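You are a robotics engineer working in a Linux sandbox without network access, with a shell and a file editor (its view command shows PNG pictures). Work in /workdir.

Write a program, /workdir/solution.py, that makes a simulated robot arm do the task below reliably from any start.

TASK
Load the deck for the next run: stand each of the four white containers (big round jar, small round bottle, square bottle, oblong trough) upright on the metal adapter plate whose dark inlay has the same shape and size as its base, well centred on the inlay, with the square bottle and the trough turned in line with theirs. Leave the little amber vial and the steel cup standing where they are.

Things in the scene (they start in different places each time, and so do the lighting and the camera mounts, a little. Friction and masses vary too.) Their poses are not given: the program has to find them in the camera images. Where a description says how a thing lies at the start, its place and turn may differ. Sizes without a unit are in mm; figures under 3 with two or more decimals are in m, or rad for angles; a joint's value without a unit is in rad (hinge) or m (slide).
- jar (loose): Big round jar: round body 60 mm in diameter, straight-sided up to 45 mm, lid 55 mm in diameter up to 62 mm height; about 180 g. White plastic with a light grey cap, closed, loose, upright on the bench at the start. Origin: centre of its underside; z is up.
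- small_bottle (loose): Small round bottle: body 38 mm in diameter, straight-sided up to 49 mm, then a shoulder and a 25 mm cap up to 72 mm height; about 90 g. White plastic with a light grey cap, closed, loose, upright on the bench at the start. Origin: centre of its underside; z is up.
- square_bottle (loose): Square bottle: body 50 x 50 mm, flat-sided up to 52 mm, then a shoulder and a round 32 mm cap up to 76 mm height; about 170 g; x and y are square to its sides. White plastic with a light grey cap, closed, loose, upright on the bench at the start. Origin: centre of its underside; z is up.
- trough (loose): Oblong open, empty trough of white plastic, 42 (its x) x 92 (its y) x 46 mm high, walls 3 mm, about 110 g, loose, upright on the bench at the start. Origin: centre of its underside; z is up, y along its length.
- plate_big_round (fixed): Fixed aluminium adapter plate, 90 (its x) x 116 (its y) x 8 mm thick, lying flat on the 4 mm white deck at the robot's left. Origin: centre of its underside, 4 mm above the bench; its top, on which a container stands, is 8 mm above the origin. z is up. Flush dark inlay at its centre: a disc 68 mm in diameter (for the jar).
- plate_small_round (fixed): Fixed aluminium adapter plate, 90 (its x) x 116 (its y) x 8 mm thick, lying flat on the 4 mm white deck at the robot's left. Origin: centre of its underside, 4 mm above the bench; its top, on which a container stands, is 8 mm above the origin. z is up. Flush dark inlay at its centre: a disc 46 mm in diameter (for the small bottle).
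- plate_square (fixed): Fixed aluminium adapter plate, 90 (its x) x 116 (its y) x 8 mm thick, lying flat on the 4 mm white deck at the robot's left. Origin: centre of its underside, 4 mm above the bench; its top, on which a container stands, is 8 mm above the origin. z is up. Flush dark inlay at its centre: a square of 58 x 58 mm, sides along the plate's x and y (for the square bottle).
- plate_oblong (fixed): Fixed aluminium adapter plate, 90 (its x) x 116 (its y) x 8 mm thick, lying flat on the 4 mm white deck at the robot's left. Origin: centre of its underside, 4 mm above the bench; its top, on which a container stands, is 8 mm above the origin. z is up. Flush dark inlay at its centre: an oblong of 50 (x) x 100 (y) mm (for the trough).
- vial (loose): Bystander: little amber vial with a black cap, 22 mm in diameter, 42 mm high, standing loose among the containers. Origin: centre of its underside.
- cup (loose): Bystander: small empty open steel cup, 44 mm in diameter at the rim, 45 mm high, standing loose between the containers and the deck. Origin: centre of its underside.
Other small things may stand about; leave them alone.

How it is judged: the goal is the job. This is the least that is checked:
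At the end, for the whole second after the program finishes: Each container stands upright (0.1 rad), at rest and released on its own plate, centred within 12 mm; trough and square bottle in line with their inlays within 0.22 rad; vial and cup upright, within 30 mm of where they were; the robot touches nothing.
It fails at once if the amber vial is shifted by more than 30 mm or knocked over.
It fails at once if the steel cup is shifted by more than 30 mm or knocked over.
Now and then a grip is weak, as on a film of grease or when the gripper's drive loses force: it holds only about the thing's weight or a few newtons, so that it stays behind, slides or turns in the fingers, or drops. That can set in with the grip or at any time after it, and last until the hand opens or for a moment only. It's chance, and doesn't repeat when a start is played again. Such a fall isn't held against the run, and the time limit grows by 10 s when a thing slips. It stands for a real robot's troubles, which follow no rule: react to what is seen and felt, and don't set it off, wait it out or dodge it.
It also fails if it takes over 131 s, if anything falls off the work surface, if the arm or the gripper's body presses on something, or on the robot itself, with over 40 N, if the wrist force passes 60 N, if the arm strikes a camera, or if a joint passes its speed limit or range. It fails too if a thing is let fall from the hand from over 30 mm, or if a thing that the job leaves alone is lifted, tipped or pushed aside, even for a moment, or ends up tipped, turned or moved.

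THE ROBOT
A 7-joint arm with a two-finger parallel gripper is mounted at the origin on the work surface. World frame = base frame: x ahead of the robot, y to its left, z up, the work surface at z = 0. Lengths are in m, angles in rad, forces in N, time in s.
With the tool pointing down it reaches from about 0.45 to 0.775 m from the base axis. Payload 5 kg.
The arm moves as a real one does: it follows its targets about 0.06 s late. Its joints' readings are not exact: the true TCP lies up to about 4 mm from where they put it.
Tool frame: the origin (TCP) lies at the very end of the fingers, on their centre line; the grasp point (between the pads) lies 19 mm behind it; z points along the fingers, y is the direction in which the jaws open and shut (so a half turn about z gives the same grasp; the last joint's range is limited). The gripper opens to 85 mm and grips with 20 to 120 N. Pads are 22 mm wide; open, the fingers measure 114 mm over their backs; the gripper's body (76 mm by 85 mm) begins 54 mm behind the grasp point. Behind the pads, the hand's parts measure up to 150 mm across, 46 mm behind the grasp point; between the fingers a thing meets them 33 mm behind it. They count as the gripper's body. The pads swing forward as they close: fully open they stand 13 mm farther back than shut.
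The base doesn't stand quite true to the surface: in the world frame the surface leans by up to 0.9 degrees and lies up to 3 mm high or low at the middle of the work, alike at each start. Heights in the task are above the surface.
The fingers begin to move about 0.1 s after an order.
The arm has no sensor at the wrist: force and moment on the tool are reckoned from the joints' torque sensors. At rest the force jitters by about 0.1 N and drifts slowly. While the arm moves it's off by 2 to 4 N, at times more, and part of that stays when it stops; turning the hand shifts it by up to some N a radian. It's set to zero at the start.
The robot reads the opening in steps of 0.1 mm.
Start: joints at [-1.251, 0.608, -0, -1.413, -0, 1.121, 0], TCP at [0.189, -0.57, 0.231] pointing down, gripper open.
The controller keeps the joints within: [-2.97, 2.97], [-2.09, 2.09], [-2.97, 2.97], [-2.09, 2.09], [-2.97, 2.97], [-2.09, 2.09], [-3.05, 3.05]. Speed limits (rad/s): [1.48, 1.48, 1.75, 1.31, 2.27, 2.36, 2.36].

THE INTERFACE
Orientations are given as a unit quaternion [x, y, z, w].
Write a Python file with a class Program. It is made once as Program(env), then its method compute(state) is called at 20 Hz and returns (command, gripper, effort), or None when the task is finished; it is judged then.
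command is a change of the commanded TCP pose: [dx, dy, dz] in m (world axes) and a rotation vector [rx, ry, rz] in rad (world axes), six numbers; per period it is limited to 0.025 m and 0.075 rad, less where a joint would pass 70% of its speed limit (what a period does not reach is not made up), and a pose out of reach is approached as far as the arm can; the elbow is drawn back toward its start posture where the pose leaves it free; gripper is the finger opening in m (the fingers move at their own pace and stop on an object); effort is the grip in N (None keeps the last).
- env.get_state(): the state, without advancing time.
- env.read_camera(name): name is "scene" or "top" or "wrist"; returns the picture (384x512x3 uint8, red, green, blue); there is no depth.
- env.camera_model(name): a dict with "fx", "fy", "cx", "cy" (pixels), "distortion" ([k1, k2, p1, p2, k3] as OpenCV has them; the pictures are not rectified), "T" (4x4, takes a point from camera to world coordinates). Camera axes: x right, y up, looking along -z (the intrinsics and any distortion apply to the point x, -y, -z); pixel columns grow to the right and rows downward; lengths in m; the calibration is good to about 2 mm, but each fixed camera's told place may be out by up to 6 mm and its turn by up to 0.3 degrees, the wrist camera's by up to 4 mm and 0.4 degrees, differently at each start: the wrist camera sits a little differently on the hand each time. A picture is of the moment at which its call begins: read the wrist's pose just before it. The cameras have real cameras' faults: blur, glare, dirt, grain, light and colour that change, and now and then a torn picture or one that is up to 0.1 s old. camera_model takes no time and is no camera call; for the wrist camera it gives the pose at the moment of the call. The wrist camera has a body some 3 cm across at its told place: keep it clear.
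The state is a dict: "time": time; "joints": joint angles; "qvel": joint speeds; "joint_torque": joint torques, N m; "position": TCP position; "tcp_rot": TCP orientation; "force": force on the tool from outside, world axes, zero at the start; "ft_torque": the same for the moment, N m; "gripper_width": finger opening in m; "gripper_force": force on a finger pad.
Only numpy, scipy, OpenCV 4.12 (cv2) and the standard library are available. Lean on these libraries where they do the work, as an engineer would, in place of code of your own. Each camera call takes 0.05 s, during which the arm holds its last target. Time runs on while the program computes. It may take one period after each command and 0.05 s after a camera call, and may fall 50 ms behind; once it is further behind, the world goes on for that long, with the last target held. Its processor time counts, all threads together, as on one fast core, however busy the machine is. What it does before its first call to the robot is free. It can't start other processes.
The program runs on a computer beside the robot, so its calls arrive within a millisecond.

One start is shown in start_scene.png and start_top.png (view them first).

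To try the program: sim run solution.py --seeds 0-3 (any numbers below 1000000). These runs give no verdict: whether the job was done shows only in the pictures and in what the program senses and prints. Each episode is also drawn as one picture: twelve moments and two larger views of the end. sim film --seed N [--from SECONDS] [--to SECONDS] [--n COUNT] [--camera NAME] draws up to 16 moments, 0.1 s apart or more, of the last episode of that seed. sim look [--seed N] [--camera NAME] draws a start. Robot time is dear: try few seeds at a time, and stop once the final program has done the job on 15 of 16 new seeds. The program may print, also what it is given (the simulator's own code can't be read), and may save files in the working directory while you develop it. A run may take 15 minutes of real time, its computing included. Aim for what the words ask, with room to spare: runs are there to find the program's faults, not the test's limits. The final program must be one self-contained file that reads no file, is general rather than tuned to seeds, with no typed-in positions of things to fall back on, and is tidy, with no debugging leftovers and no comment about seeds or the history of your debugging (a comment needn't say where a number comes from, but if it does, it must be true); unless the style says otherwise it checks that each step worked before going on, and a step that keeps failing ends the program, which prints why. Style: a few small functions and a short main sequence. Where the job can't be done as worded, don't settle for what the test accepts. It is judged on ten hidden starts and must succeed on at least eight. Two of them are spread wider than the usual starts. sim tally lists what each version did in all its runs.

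View /workdir/start_scene.png

View /workdir/start_top.png

```bash
cd /workdir; ls -la; sim --help; sim run --help; sim look --help; sim film --help; nproc; python3 -c "import cv2,scipy,numpy;print(cv2.__version__,scipy.__version__,numpy.__version__)"
```

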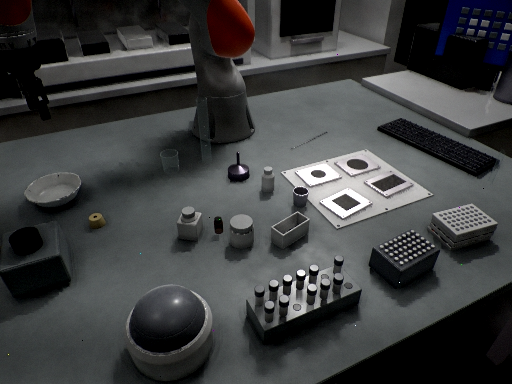

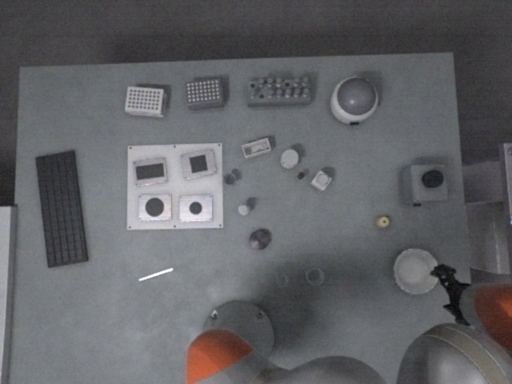

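```text
total 520
drwxr-xr-x  3 agent agent   4096 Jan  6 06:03 .
drwxr-xr-x 23 root  root    4096 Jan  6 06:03 ..
drwxr-xr-x  2 agent agent   4096 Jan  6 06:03 pics
-rw-r--r--  1 agent agent 278901 Jan  1  1970 start_scene.png
-rw-r--r--  1 agent agent 235327 Jan  1  1970 start_top.png
usage: sim [-h] {run,look,film,tally} ...

positional arguments:
  {run,look,film,tally}

options:
  -h, --help            show this help message and exit
usage: sim run [-h] [--seeds SEEDS] [--film] program

positional arguments:
  program

options:
  -h, --help     show this help message and exit
  --seeds SEEDS
  --film
usage: sim look [-h] [--seed SEED] [--camera CAMERA]

options:
  -h, --help       show this help message and exit
  --seed SEED
  --camera CAMERA
usage: sim film [-h] [--seed SEED] [--from START] [--to STOP] [--n N]
                [--camera CAMERA]

options:
  -h, --help       show this help message and exit
  --seed SEED
  --from START
  --to STOP
  --n N
  --camera CAMERA
4
4.12.0 1.16.1 2.3.5
```

```bash
cd /workdir; for s in 0 1 2 3 4 5; do sim look --seed $s --camera top; done; sim look --seed 0 --camera wrist; sim look --seed 1; ls pics; sim tally
```

```text
picture: /workdir/pics/look_1.png
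picture: /workdir/pics/look_2.png
picture: /workdir/pics/look_3.png
picture: /workdir/pics/look_4.png
picture: /workdir/pics/look_5.png
picture: /workdir/pics/look_6.png
picture: /workdir/pics/look_7.png
picture: /workdir/pics/look_8.png
look_1.png
look_2.png
look_3.png
look_4.png
look_5.png
look_6.png
look_7.png
look_8.png
no runs yet
```

```bash
cd /workdir; python3 -c "
import cv2,numpy as np
im=[cv2.imread(f'pics/look_{i}.png') for i in range(1,9)]
print([i.shape for i in im])
cv2.imwrite('m.png',np.vstack([np.hstack(im[0:3]),np.hstack(im[3:6]),np.hstack(im[6:8]+[im[7]*0])]))
"
```

View /workdir/m.png

```text
[(384, 512, 3), (384, 512, 3), (384, 512, 3), (384, 512, 3), (384, 512, 3), (384, 512, 3), (384, 512, 3), (384, 512, 3)]
```

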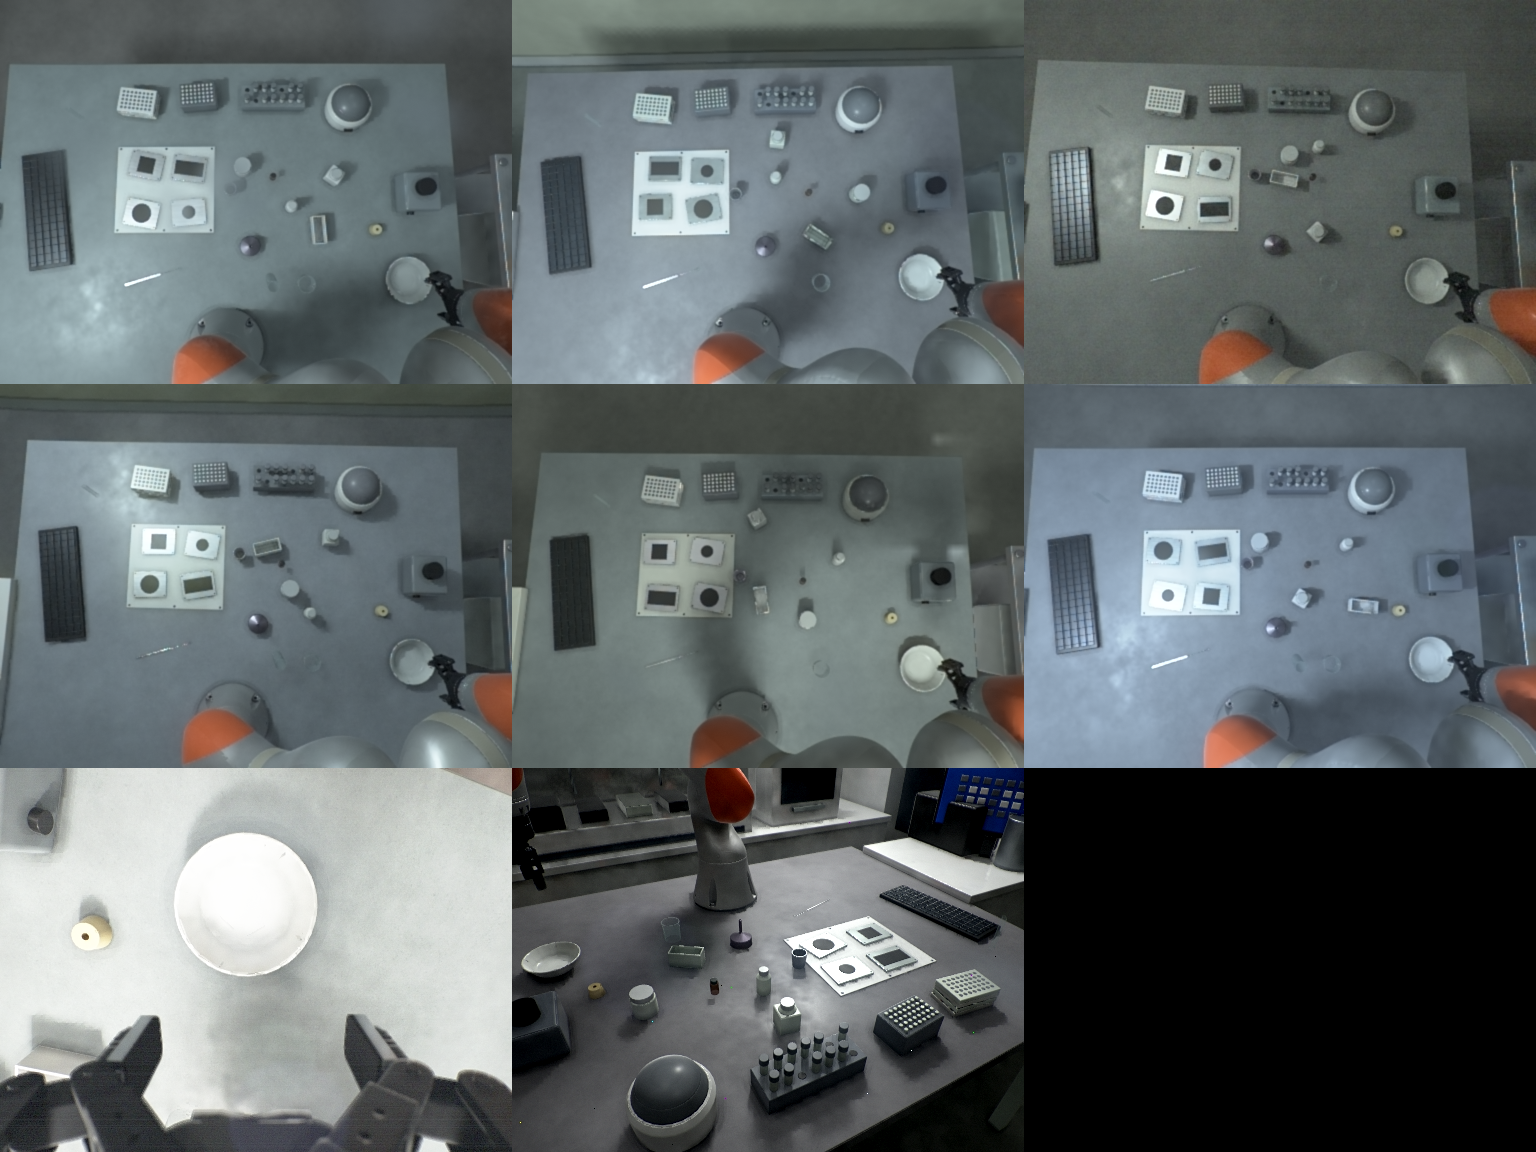

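```bash
cd /workdir; mkdir -p data; cat > probe.py <<'E'
import numpy as np
from scipy.spatial.transform import Rotation as R
np.set_printoptions(precision=4,suppress=True)
class Program:
    def __init__(s,env):
        st=env.get_state(); print(st)
        for n in ("scene","top","wrist"): print(n,env.camera_model(n))
        H=np.eye(4);H[:3,:3]=R.from_quat(st['tcp_rot']).as_matrix();H[:3,3]=st['position']
        print(H); print(np.linalg.inv(H)@np.array(env.camera_model('wrist')['T']))
    def compute(s,st): return None
E
sim run probe.py --seeds 0
```

```text
seed 0: ran (1.3 s)
  peaks (forces smoothed over 0.04 s; joint_speed as a share of its limit): {'wrist_N': 0.03, 'joint_speed': 0.0}
  printed:
    {'time': 0.0, 'joints': array([-1.251 ,  0.6078,  0.    , -1.4132, -0.    ,  1.1205,  0.    ]), 'qvel': array([-0.0007, -0.0003, -0.0006, -0.0001,  0.0005,  0.0011,  0.0002]), 'joint_torque': array([ -0.3701, -58.6856,  -0.5942,  23.6884,  -0.6387,   0.0469,
             0.0064]), 'position': array([ 0.1886, -0.5696,  0.2313]), 'tcp_rot': array([ 0.8107, -0.5855,  0.    ,  0.    ]), 'force': array([0., 0., 0.]), 'ft_torque': array([-0.0014, -0.0009, -0.0021]), 'gripper_force': 0.0, 'gripper_width': 0.085407}
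    scene {'fx': 370.49066666666664, 'fy': 370.3306666666667, 'cx': 255.6653333333333, 'cy': 195.94799999999998, 'distortion': array([-0.0074, -0.0532, -0.0006,  0.    ,  0.0362]), 'T': array([[ 0.4313, -0.5643,  0.7039,  1.2097],
           [ 0.9022,  0.2707, -0.3358, -0.4227],
           [-0.001 ,  0.7799,  0.6259,  0.6653],
           [ 0.    ,  0.    ,  0.    ,  1.    ]])}
    top {'fx': 340.576, 'fy': 340.576, 'cx': 255.5, 'cy': 191.5, 'distortion': array([-0.05,  0.06,  0.  ,  0.  ,  0.  ]), 'T': array([[-0.0074,  0.9904, -0.1382,  0.3509],
           [-0.9999, -0.0056,  0.0133, -0.082 ],
           [ 0.0124,  0.1383,  0.9903,  1.1664],
           [ 0.    ,  0.    ,  0.    ,  1.    ]])}
    wrist {'fx': 311.91200000000003, 'fy': 311.576, 'cx': 257.7, 'cy': 191.044, 'distortion': array([-0.055 ,  0.063 , -0.001 ,  0.0001, -0.0207]), 'T': array([[-0.9495,  0.3013,  0.0876,  0.2067],
           [-0.3138, -0.9124, -0.263 , -0.6367],
           [ 0.0007, -0.2772,  0.9608,  0.373 ],
           [ 0.    ,  0.    ,  0.    ,  1.    ]])}
    [[ 0.3143 -0.9493  0.      0.1886]
     [-0.9493 -0.3143 -0.0001 -0.5696]
     [ 0.0001 -0.     -1.      0.2313]
     [ 0.      0.      0.      1.    ]]
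    [[-0.0006  0.9608  0.2772  0.0694]
     [ 1.      0.0008 -0.0005  0.004 ]
     [-0.0007  0.2772 -0.9608 -0.1417]
     [ 0.      0.      0.      1.    ]]
1 run
```

```bash
cd /workdir; cat > survey.py <<'E'
import numpy as np, pickle, time, os
from scipy.spatial.transform import Rotation as R
def down(yaw): return R.from_euler('z',yaw)*R.from_quat([1,0,0,0])
class Program:
    def __init__(s,env):
        s.env=env; st=env.get_state(); s.p=np.array(st['position']); s.r=R.from_quat(st['tcp_rot']); s.g=s.main(); s.views=[]
    def compute(s,st):
        s.st=st
        return next(s.g,None)
    def move(s,p,yaw):
        p0,r0=s.p,s.r; d=np.array(p)-p0; w=(down(yaw)*r0.inv()).as_rotvec()
        n=int(max(np.linalg.norm(d)/0.3,np.linalg.norm(w)/0.9,0.3)*1.5*20)+1
        u=np.linspace(0,1,n+1); u=u*u*(3-2*u)
        for du in np.diff(u): yield np.r_[d*du,w*du],0.085,40
        s.p=np.array(p); s.r=down(yaw)
        for i in range(6): yield np.zeros(6),0.085,40
    def snap(s,n):
        m=s.env.camera_model(n); st=s.env.get_state(); im=s.env.read_camera(n)
        s.views.append(dict(name=n,model=m,st=st,im=im))
    def main(s):
        s.snap('top');s.snap('scene');s.snap('top');s.snap('scene')
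        for p,yaw in [((0.45,-0.35,0.30),-0.3),((0.6,-0.22,0.28),0),((0.6,-0.08,0.28),0),((0.6,0.06,0.28),0),((0.6,0.22,0.28),0),((0.6,0.22,0.18),0),((0.6,0.18,0.2),1.57),((0.6,-0.12,0.2),1.0)]:
            yield from s.move(p,yaw)
            s.snap('wrist'); print(s.st['time'],s.st['position']-p,s.st['force'],s.st['joints'].round(2))
        k=len(os.listdir('data')); pickle.dump(s.views,open(f'data/s{int(time.time()*1000)%100000000}.pkl','wb'))
E
sim run survey.py --seeds 0-3; ls data
```

```text
seed 0: ran (14.15 s)
  peaks (forces smoothed over 0.04 s; joint_speed as a share of its limit): {'wrist_N': 2.95, 'joint_speed': 0.36}
  printed:
    2.25 [-1.42584993e-05  3.63464479e-05 -2.45710930e-05] [-6.7279242  -0.74028188 -1.6941745 ] [-0.8   0.48  0.2  -1.43 -0.1   1.23 -0.29]
    3.6 [-1.05027547e-05  3.14227494e-05 -1.05095815e-05] [-9.65100928 -3.50198888 -0.2149181 ] [-0.46  0.66  0.19 -1.21 -0.12  1.29 -0.28]
    4.7 [-8.60998860e-06  2.07437665e-05  3.23321462e-07] [-8.76198129 -3.74615181 -0.82219827] [-0.23  0.58  0.15 -1.34 -0.09  1.23 -0.07]
    5.8 [-2.11798211e-05 -6.20339594e-06 -1.61107677e-05] [-8.31029163 -4.1418416  -1.05778577] [ 0.02  0.57  0.13 -1.34 -0.07  1.23  0.15]
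    7.0 [ 1.37343134e-07  3.08751211e-05 -8.05318466e-06] [-8.98823087 -2.50688776 -0.99519718] [ 0.29  0.66  0.1  -1.21 -0.07  1.28  0.39]
    7.9 [-2.13963183e-05  1.09432881e-05 -1.67319789e-05] [-7.48539883 -2.4305945  -0.79129406] [ 0.31  0.75  0.07 -1.31 -0.05  1.08  0.39]
    10.9 [-2.70461254e-05  2.55928427e-05 -3.18299066e-05] [ -5.38843165 -12.90745685  -0.25393431] [ 0.16  0.71  0.22 -1.34 -0.16  1.11 -1.17]
    12.8 [-1.77323841e-05 -9.89867804e-06 -1.27508734e-05] [-7.43381627 -9.83916088 -0.52090868] [-0.19  0.67 -0.   -1.4   0.    1.07 -1.2 ]
seed 1: ran (14.15 s)
  peaks (forces smoothed over 0.04 s; joint_speed as a share of its limit): {'wrist_N': 2.95, 'joint_speed': 0.36}
  printed:
    2.25 [-1.59347105e-05 -3.69964714e-05  1.24035340e-05] [2.24872387 4.67557614 0.61864693] [-0.8   0.48  0.2  -1.43 -0.1   1.23 -0.29]
    3.6 [-2.88883617e-06 -2.59462273e-05  1.67578153e-05] [1.33586738e+00 6.68212767e+00 5.13077919e-03] [-0.46  0.66  0.19 -1.21 -0.12  1.29 -0.28]
    4.7 [-8.00708699e-07 -1.07845704e-05  2.49261720e-05] [ 1.1885535   5.36193386 -0.90062182] [-0.23  0.58  0.15 -1.34 -0.09  1.23 -0.07]
    5.8 [2.06869468e-06 1.97038014e-05 2.57550742e-05] [1.92742342 5.9729894  0.19228544] [ 0.02  0.57  0.13 -1.34 -0.07  1.23  0.15]
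    7.0 [-2.30333650e-05  3.09856857e-05  3.09813657e-05] [2.31891628 6.32771777 0.23306044] [ 0.29  0.66  0.1  -1.21 -0.07  1.28  0.39]
    7.9 [1.22984259e-05 6.77764836e-06 5.19232644e-05] [3.23613123 6.01415835 0.46693114] [ 0.31  0.75  0.07 -1.31 -0.05  1.08  0.39]
    10.9 [-1.80863507e-06 -1.22497834e-05  2.73096042e-05] [-3.35295581 10.13860944  0.01250842] [ 0.16  0.71  0.22 -1.34 -0.16  1.11 -1.17]
    12.8 [-3.43649784e-05 -6.42516025e-06 -5.71819069e-06] [-1.84567421 10.55884984  1.63829415] [-0.19  0.67 -0.   -1.4   0.    1.07 -1.2 ]
seed 2: ran (14.15 s)
  peaks (forces smoothed over 0.04 s; joint_speed as a share of its limit): {'wrist_N': 2.93, 'joint_speed': 0.36}
  printed:
    2.25 [-3.16337381e-05  5.73406781e-06 -1.60817783e-05] [ 0.19899279  1.28122944 -0.17963413] [-0.8   0.48  0.2  -1.43 -0.1   1.23 -0.29]
    3.6 [-2.68081185e-05 -2.85911597e-06  2.04527878e-06] [0.65136159 0.90436667 0.7384282 ] [-0.46  0.66  0.19 -1.21 -0.12  1.29 -0.28]
    4.7 [-1.37673756e-05 -1.81034671e-05  3.96586480e-05] [1.24297874 2.26526153 1.31762696] [-0.23  0.58  0.15 -1.34 -0.09  1.23 -0.07]
    5.8 [-3.78965736e-05 -2.05574589e-05  1.92702919e-06] [-0.74652863  1.24632638  0.42322863] [ 0.02  0.57  0.13 -1.34 -0.07  1.23  0.15]
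    7.0 [-2.18758619e-05  8.16462651e-07  5.98324755e-06] [ 0.81094352  1.42064092 -0.54919938] [ 0.29  0.66  0.1  -1.21 -0.07  1.28  0.39]
    7.9 [-3.52062174e-05 -2.86480975e-05 -1.43702900e-05] [-0.67337371  1.33200448 -0.71844956] [ 0.31  0.75  0.07 -1.31 -0.05  1.08  0.39]
    10.9 [-4.69749724e-05  2.33829330e-06 -3.18469968e-06] [-2.69325637  1.37932704 -0.69927027] [ 0.16  0.71  0.22 -1.34 -0.16  1.11 -1.17]
    12.8 [-1.28994636e-05  3.49649546e-06  1.03525253e-05] [-1.77539561  1.90443301 -0.33625898] [-0.19  0.67 -0.   -1.4   0.    1.07 -1.2 ]
seed 3: ran (14.15 s)
  peaks (forces smoothed over 0.04 s; joint_speed as a share of its limit): {'wrist_N': 2.94, 'joint_speed': 0.36}
  printed:
    2.25 [9.85204019e-06 8.57470565e-06 1.34487670e-05] [-1.27793921 -1.12204122 -2.28302737] [-0.8   0.48  0.2  -1.43 -0.1   1.23 -0.29]
    3.6 [-2.16915510e-05  1.15850482e-05 -2.29391181e-07] [-2.9463379  -0.97789171 -1.62555575] [-0.46  0.66  0.19 -1.21 -0.12  1.29 -0.28]
    4.7 [-1.61526939e-05  2.06569734e-05 -4.89571812e-07] [-3.1514167  -0.91324697 -0.21173308] [-0.23  0.58  0.15 -1.34 -0.09  1.23 -0.07]
    5.8 [-2.66399601e-05 -4.70850238e-06 -8.18740055e-06] [-0.76915281 -0.51442341 -1.36103328] [ 0.02  0.57  0.13 -1.34 -0.07  1.23  0.15]
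    7.0 [-1.29909418e-05 -1.36111077e-05 -7.87072771e-06] [-2.32108564 -0.60316458 -0.63776755] [ 0.29  0.66  0.1  -1.21 -0.07  1.28  0.39]
    7.9 [-1.84114596e-05 -7.08979493e-06  5.33000810e-06] [-1.44278697 -0.19045567 -0.65689158] [ 0.31  0.75  0.07 -1.31 -0.05  1.08  0.39]
    10.9 [-8.77807254e-06 -3.25176841e-05 -5.09460974e-06] [-3.19255237 -1.81470424 -1.86825812] [ 0.16  0.71  0.22 -1.34 -0.16  1.11 -1.17]
    12.8 [-3.51236707e-05 -4.11377038e-06 -1.53155531e-05] [-3.02594956 -0.51096722 -2.10880599] [-0.19  0.67 -0.   -1.4   0.    1.07 -1.2 ]
seed 0 drawn, picture: /workdir/pics/film_5_0.png
seed 1 drawn, picture: /workdir/pics/film_5_1.png
seed 2 drawn, picture: /workdir/pics/film_5_2.png
seed 3 drawn, picture: /workdir/pics/film_5_3.png
4 run
s15594235.pkl
s15594831.pkl
s15594986.pkl
s15595525.pkl
```

```bash
cd /workdir; cat > mont.py <<'E'
import pickle,sys,cv2,numpy as np
def mont(ims,c=3):
    ims=list(ims); ims+= [ims[0]*0]*((-len(ims))%c)
    return np.vstack([np.hstack(ims[i:i+c]) for i in range(0,len(ims),c)])
if __name__=='__main__':
    v=pickle.load(open(sys.argv[1],'rb'))
    cv2.imwrite(sys.argv[2],mont([x['im'][...,::-1] for x in v[3:]]))
E
i=0; for f in data/*.pkl; do python3 mont.py $f m$i.png; i=$((i+1)); done
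```

View /workdir/m0.png

View /workdir/m1.png

View /workdir/m2.png

View /workdir/m3.png

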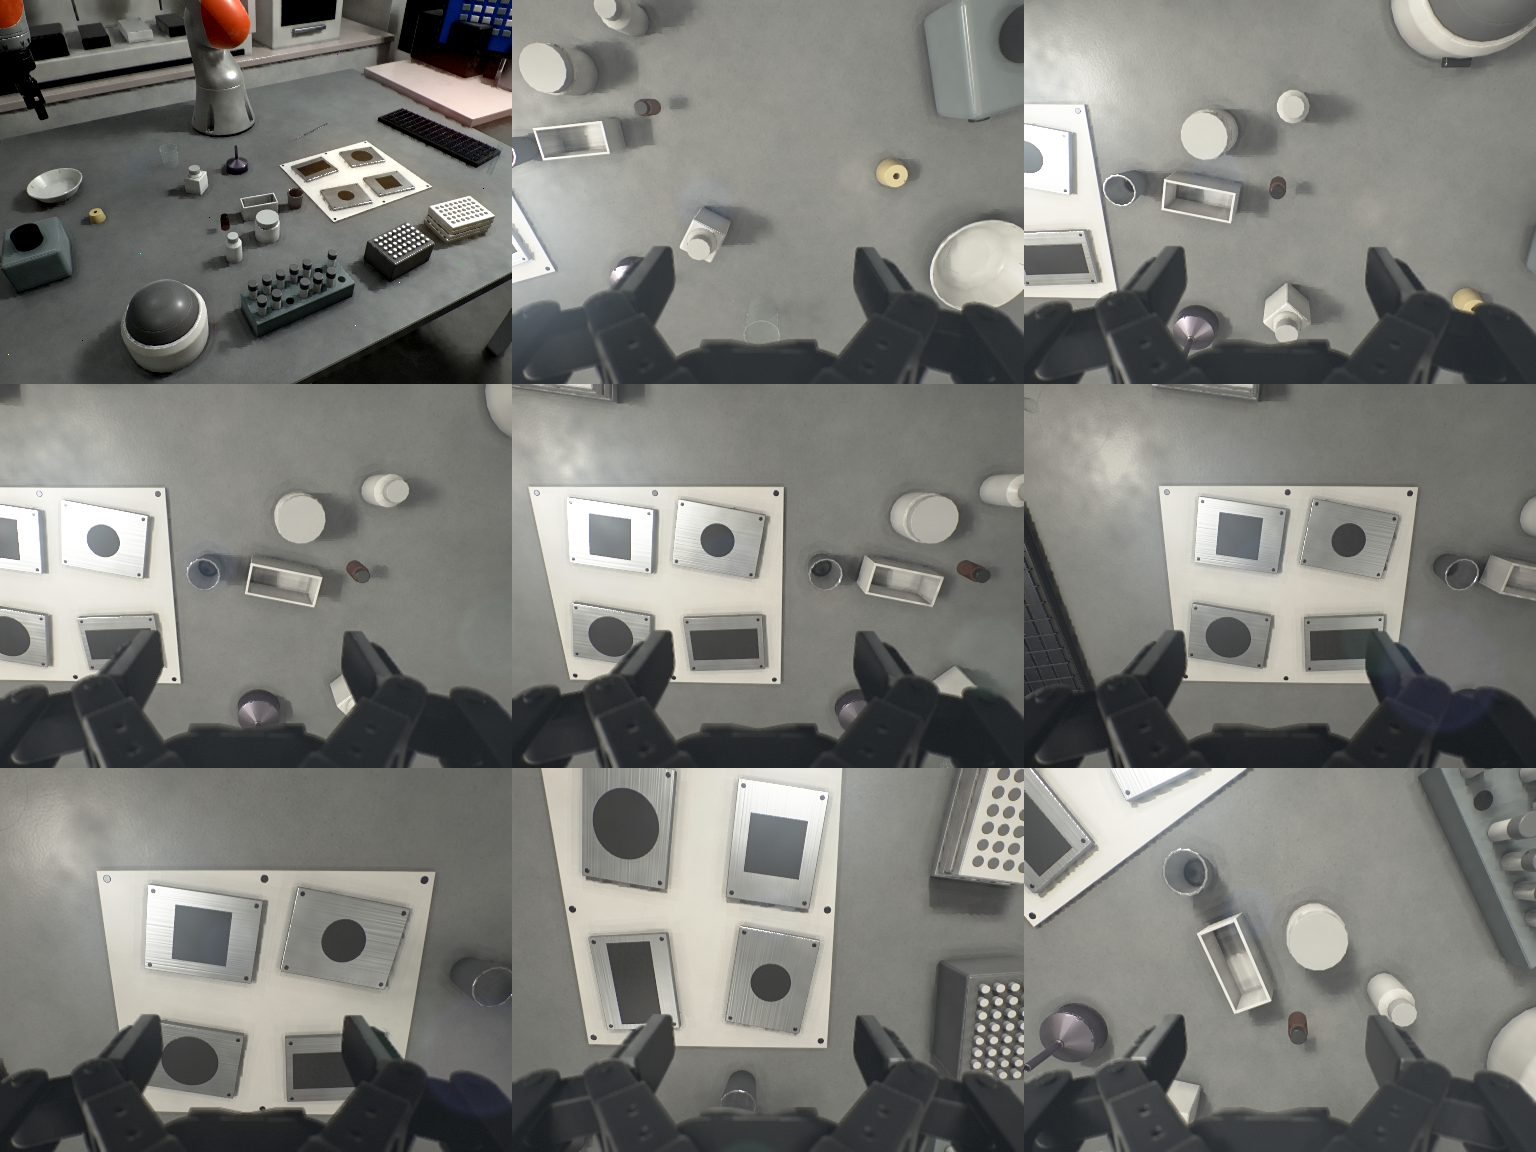

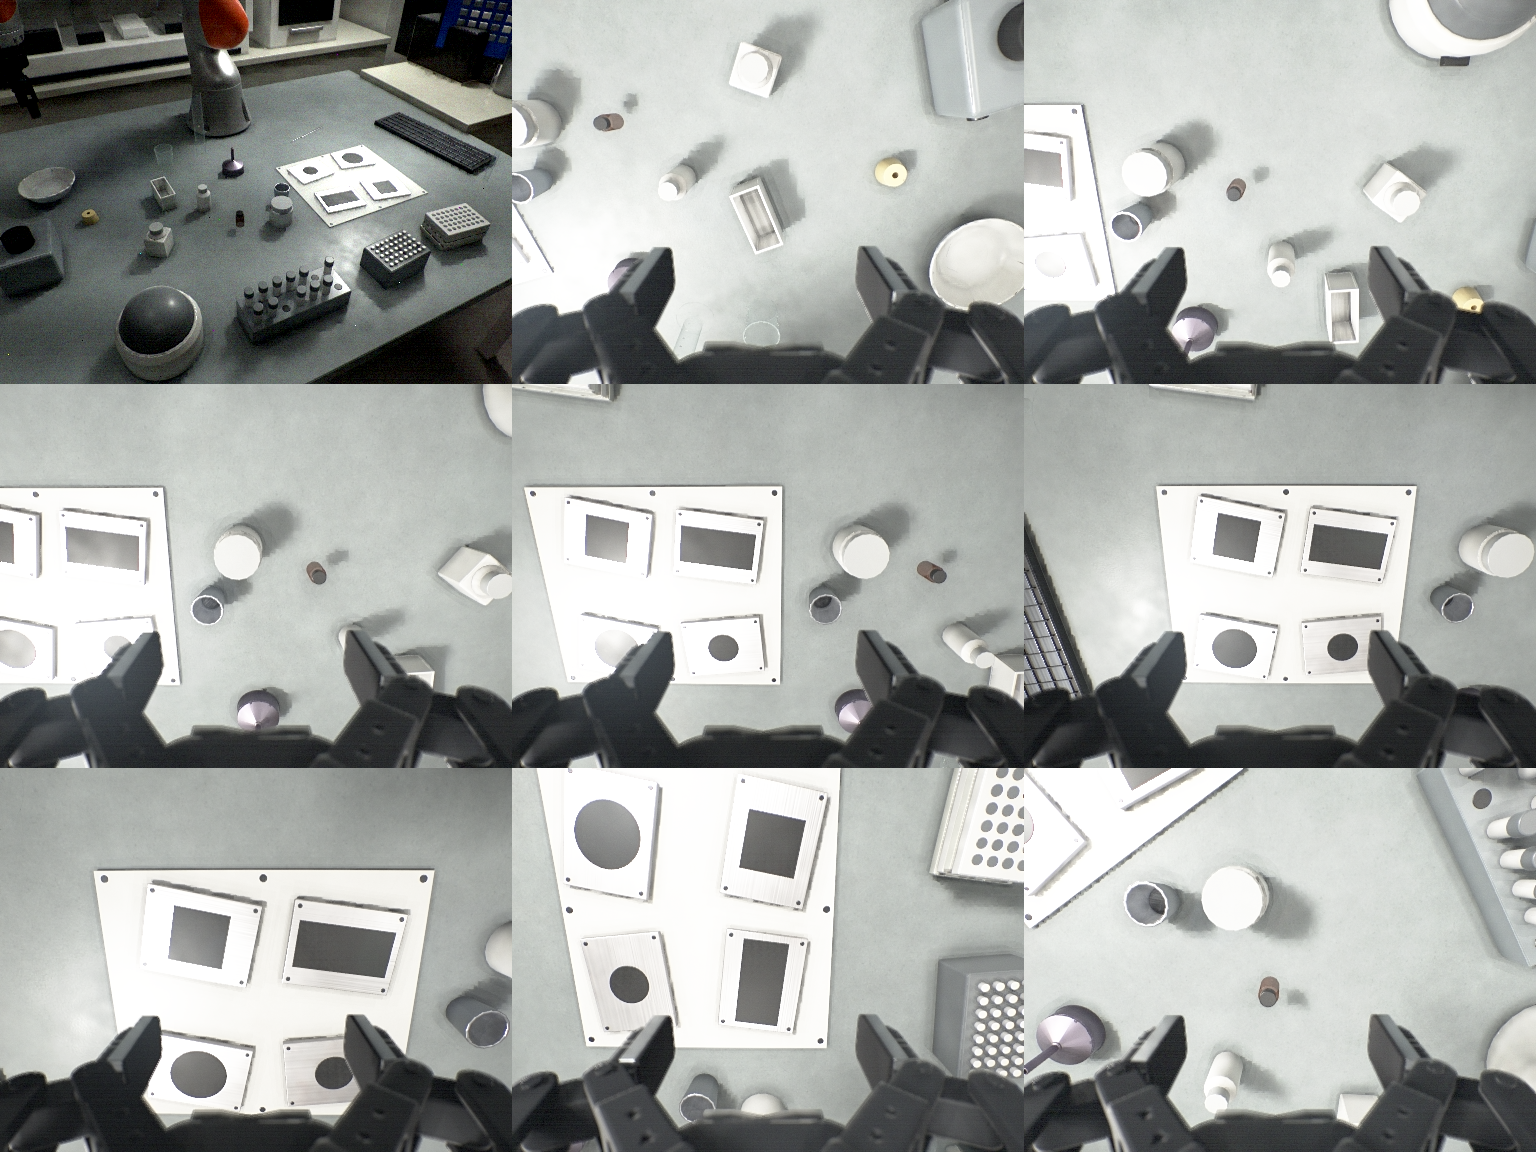

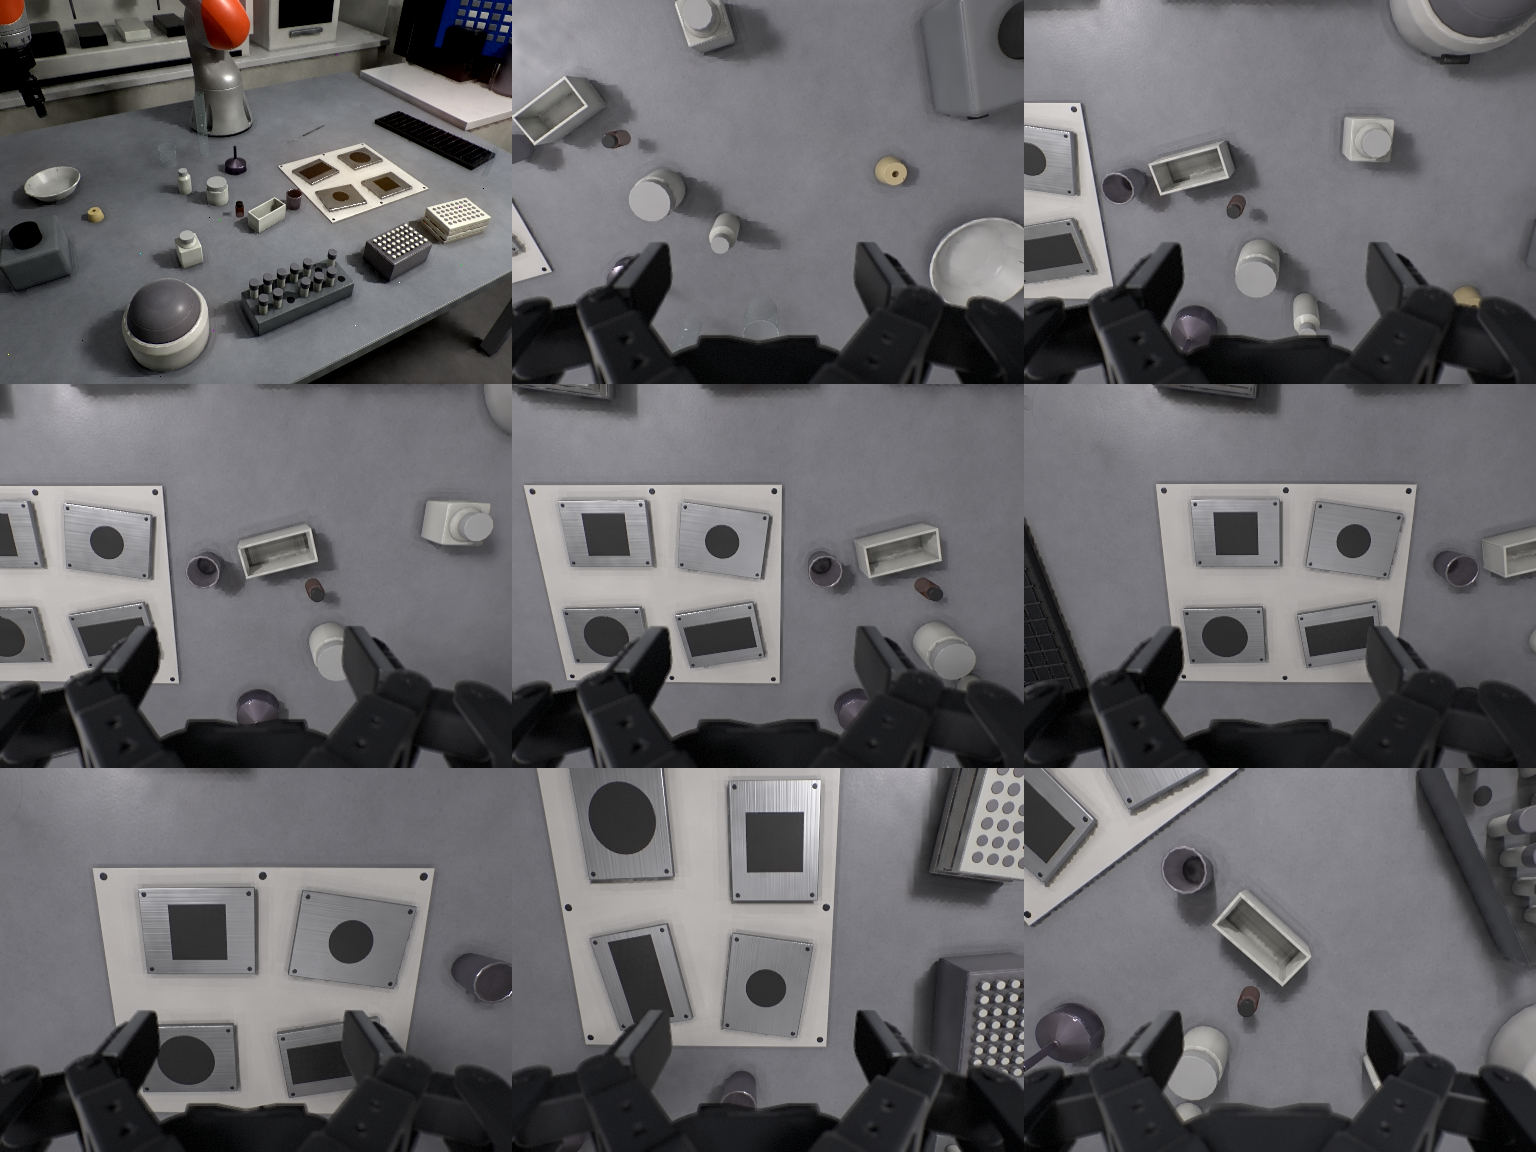

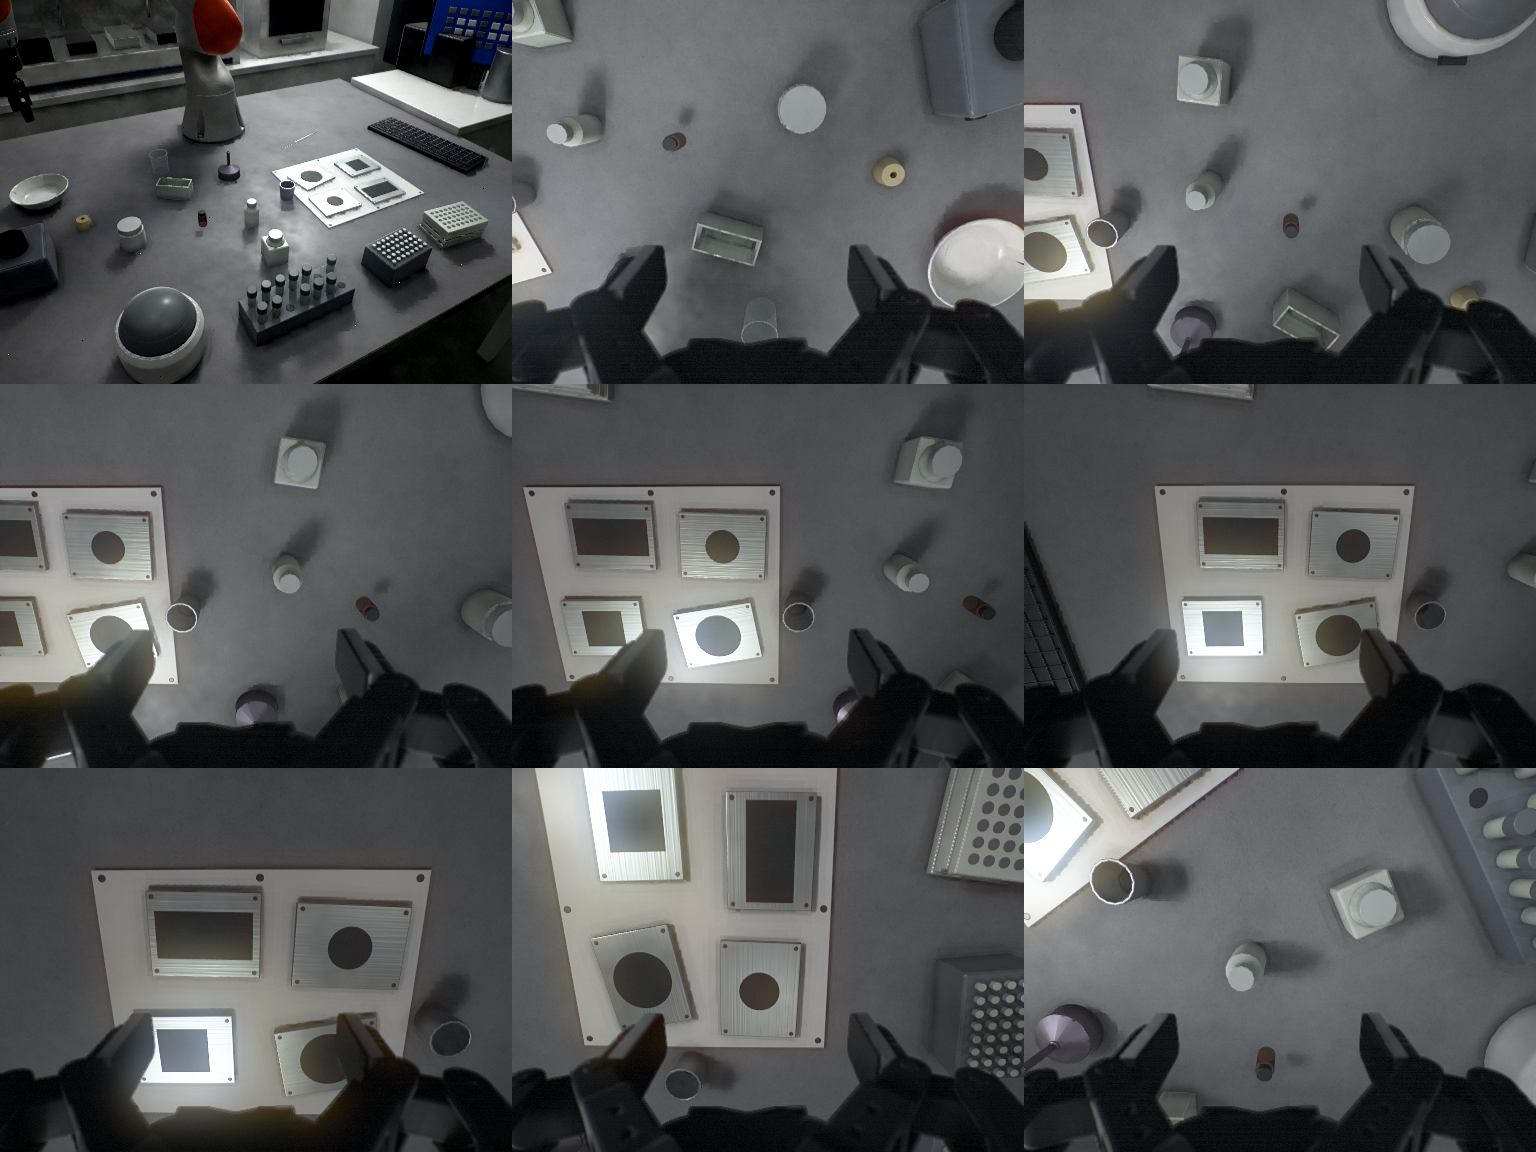

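```bash
cd /workdir; python3 -c "
import pickle,cv2,glob,numpy as np
from mont import mont
f=sorted(glob.glob('data/*.pkl')); V=[pickle.load(open(x,'rb')) for x in f]
def c(k,i,x,y,r=64): 
    im=cv2.copyMakeBorder(V[k][i]['im'],r,r,r,r,0); return cv2.resize(im[y:y+2*r,x:x+2*r,::-1],(384,384),interpolation=cv2.INTER_CUBIC)
cv2.imwrite('m.png',mont([c(0,11,290,170),c(0,11,360,230),c(0,11,200,160),c(3,11,340,140),c(2,11,190,300),c(3,11,220,200),c(2,6,450,140),c(1,5,370,190),c(1,11,170,130),c(1,11,200,300),c(2,11,230,200),c(3,4,215,240)],4))
for v in V: print(v[4]['model']['T'][:3].round(4), v[4]['model']['fx'])
"
```

View /workdir/m.png

```text
[[-2.962e-01  9.177e-01  2.649e-01  5.151e-01]
 [-9.551e-01 -2.848e-01 -8.150e-02 -3.743e-01]
 [ 7.000e-04 -2.771e-01  9.608e-01  4.417e-01]] 311.91200000000003
[[-2.961e-01  9.177e-01  2.650e-01  5.151e-01]
 [-9.552e-01 -2.847e-01 -8.140e-02 -3.743e-01]
 [ 7.000e-04 -2.772e-01  9.608e-01  4.417e-01]] 311.91200000000003
[[-2.961e-01  9.177e-01  2.649e-01  5.151e-01]
 [-9.552e-01 -2.847e-01 -8.140e-02 -3.743e-01]
 [ 7.000e-04 -2.772e-01  9.608e-01  4.417e-01]] 311.91200000000003
[[-2.961e-01  9.177e-01  2.649e-01  5.151e-01]
 [-9.551e-01 -2.847e-01 -8.140e-02 -3.743e-01]
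 [ 7.000e-04 -2.771e-01  9.608e-01  4.417e-01]] 311.91200000000003
```

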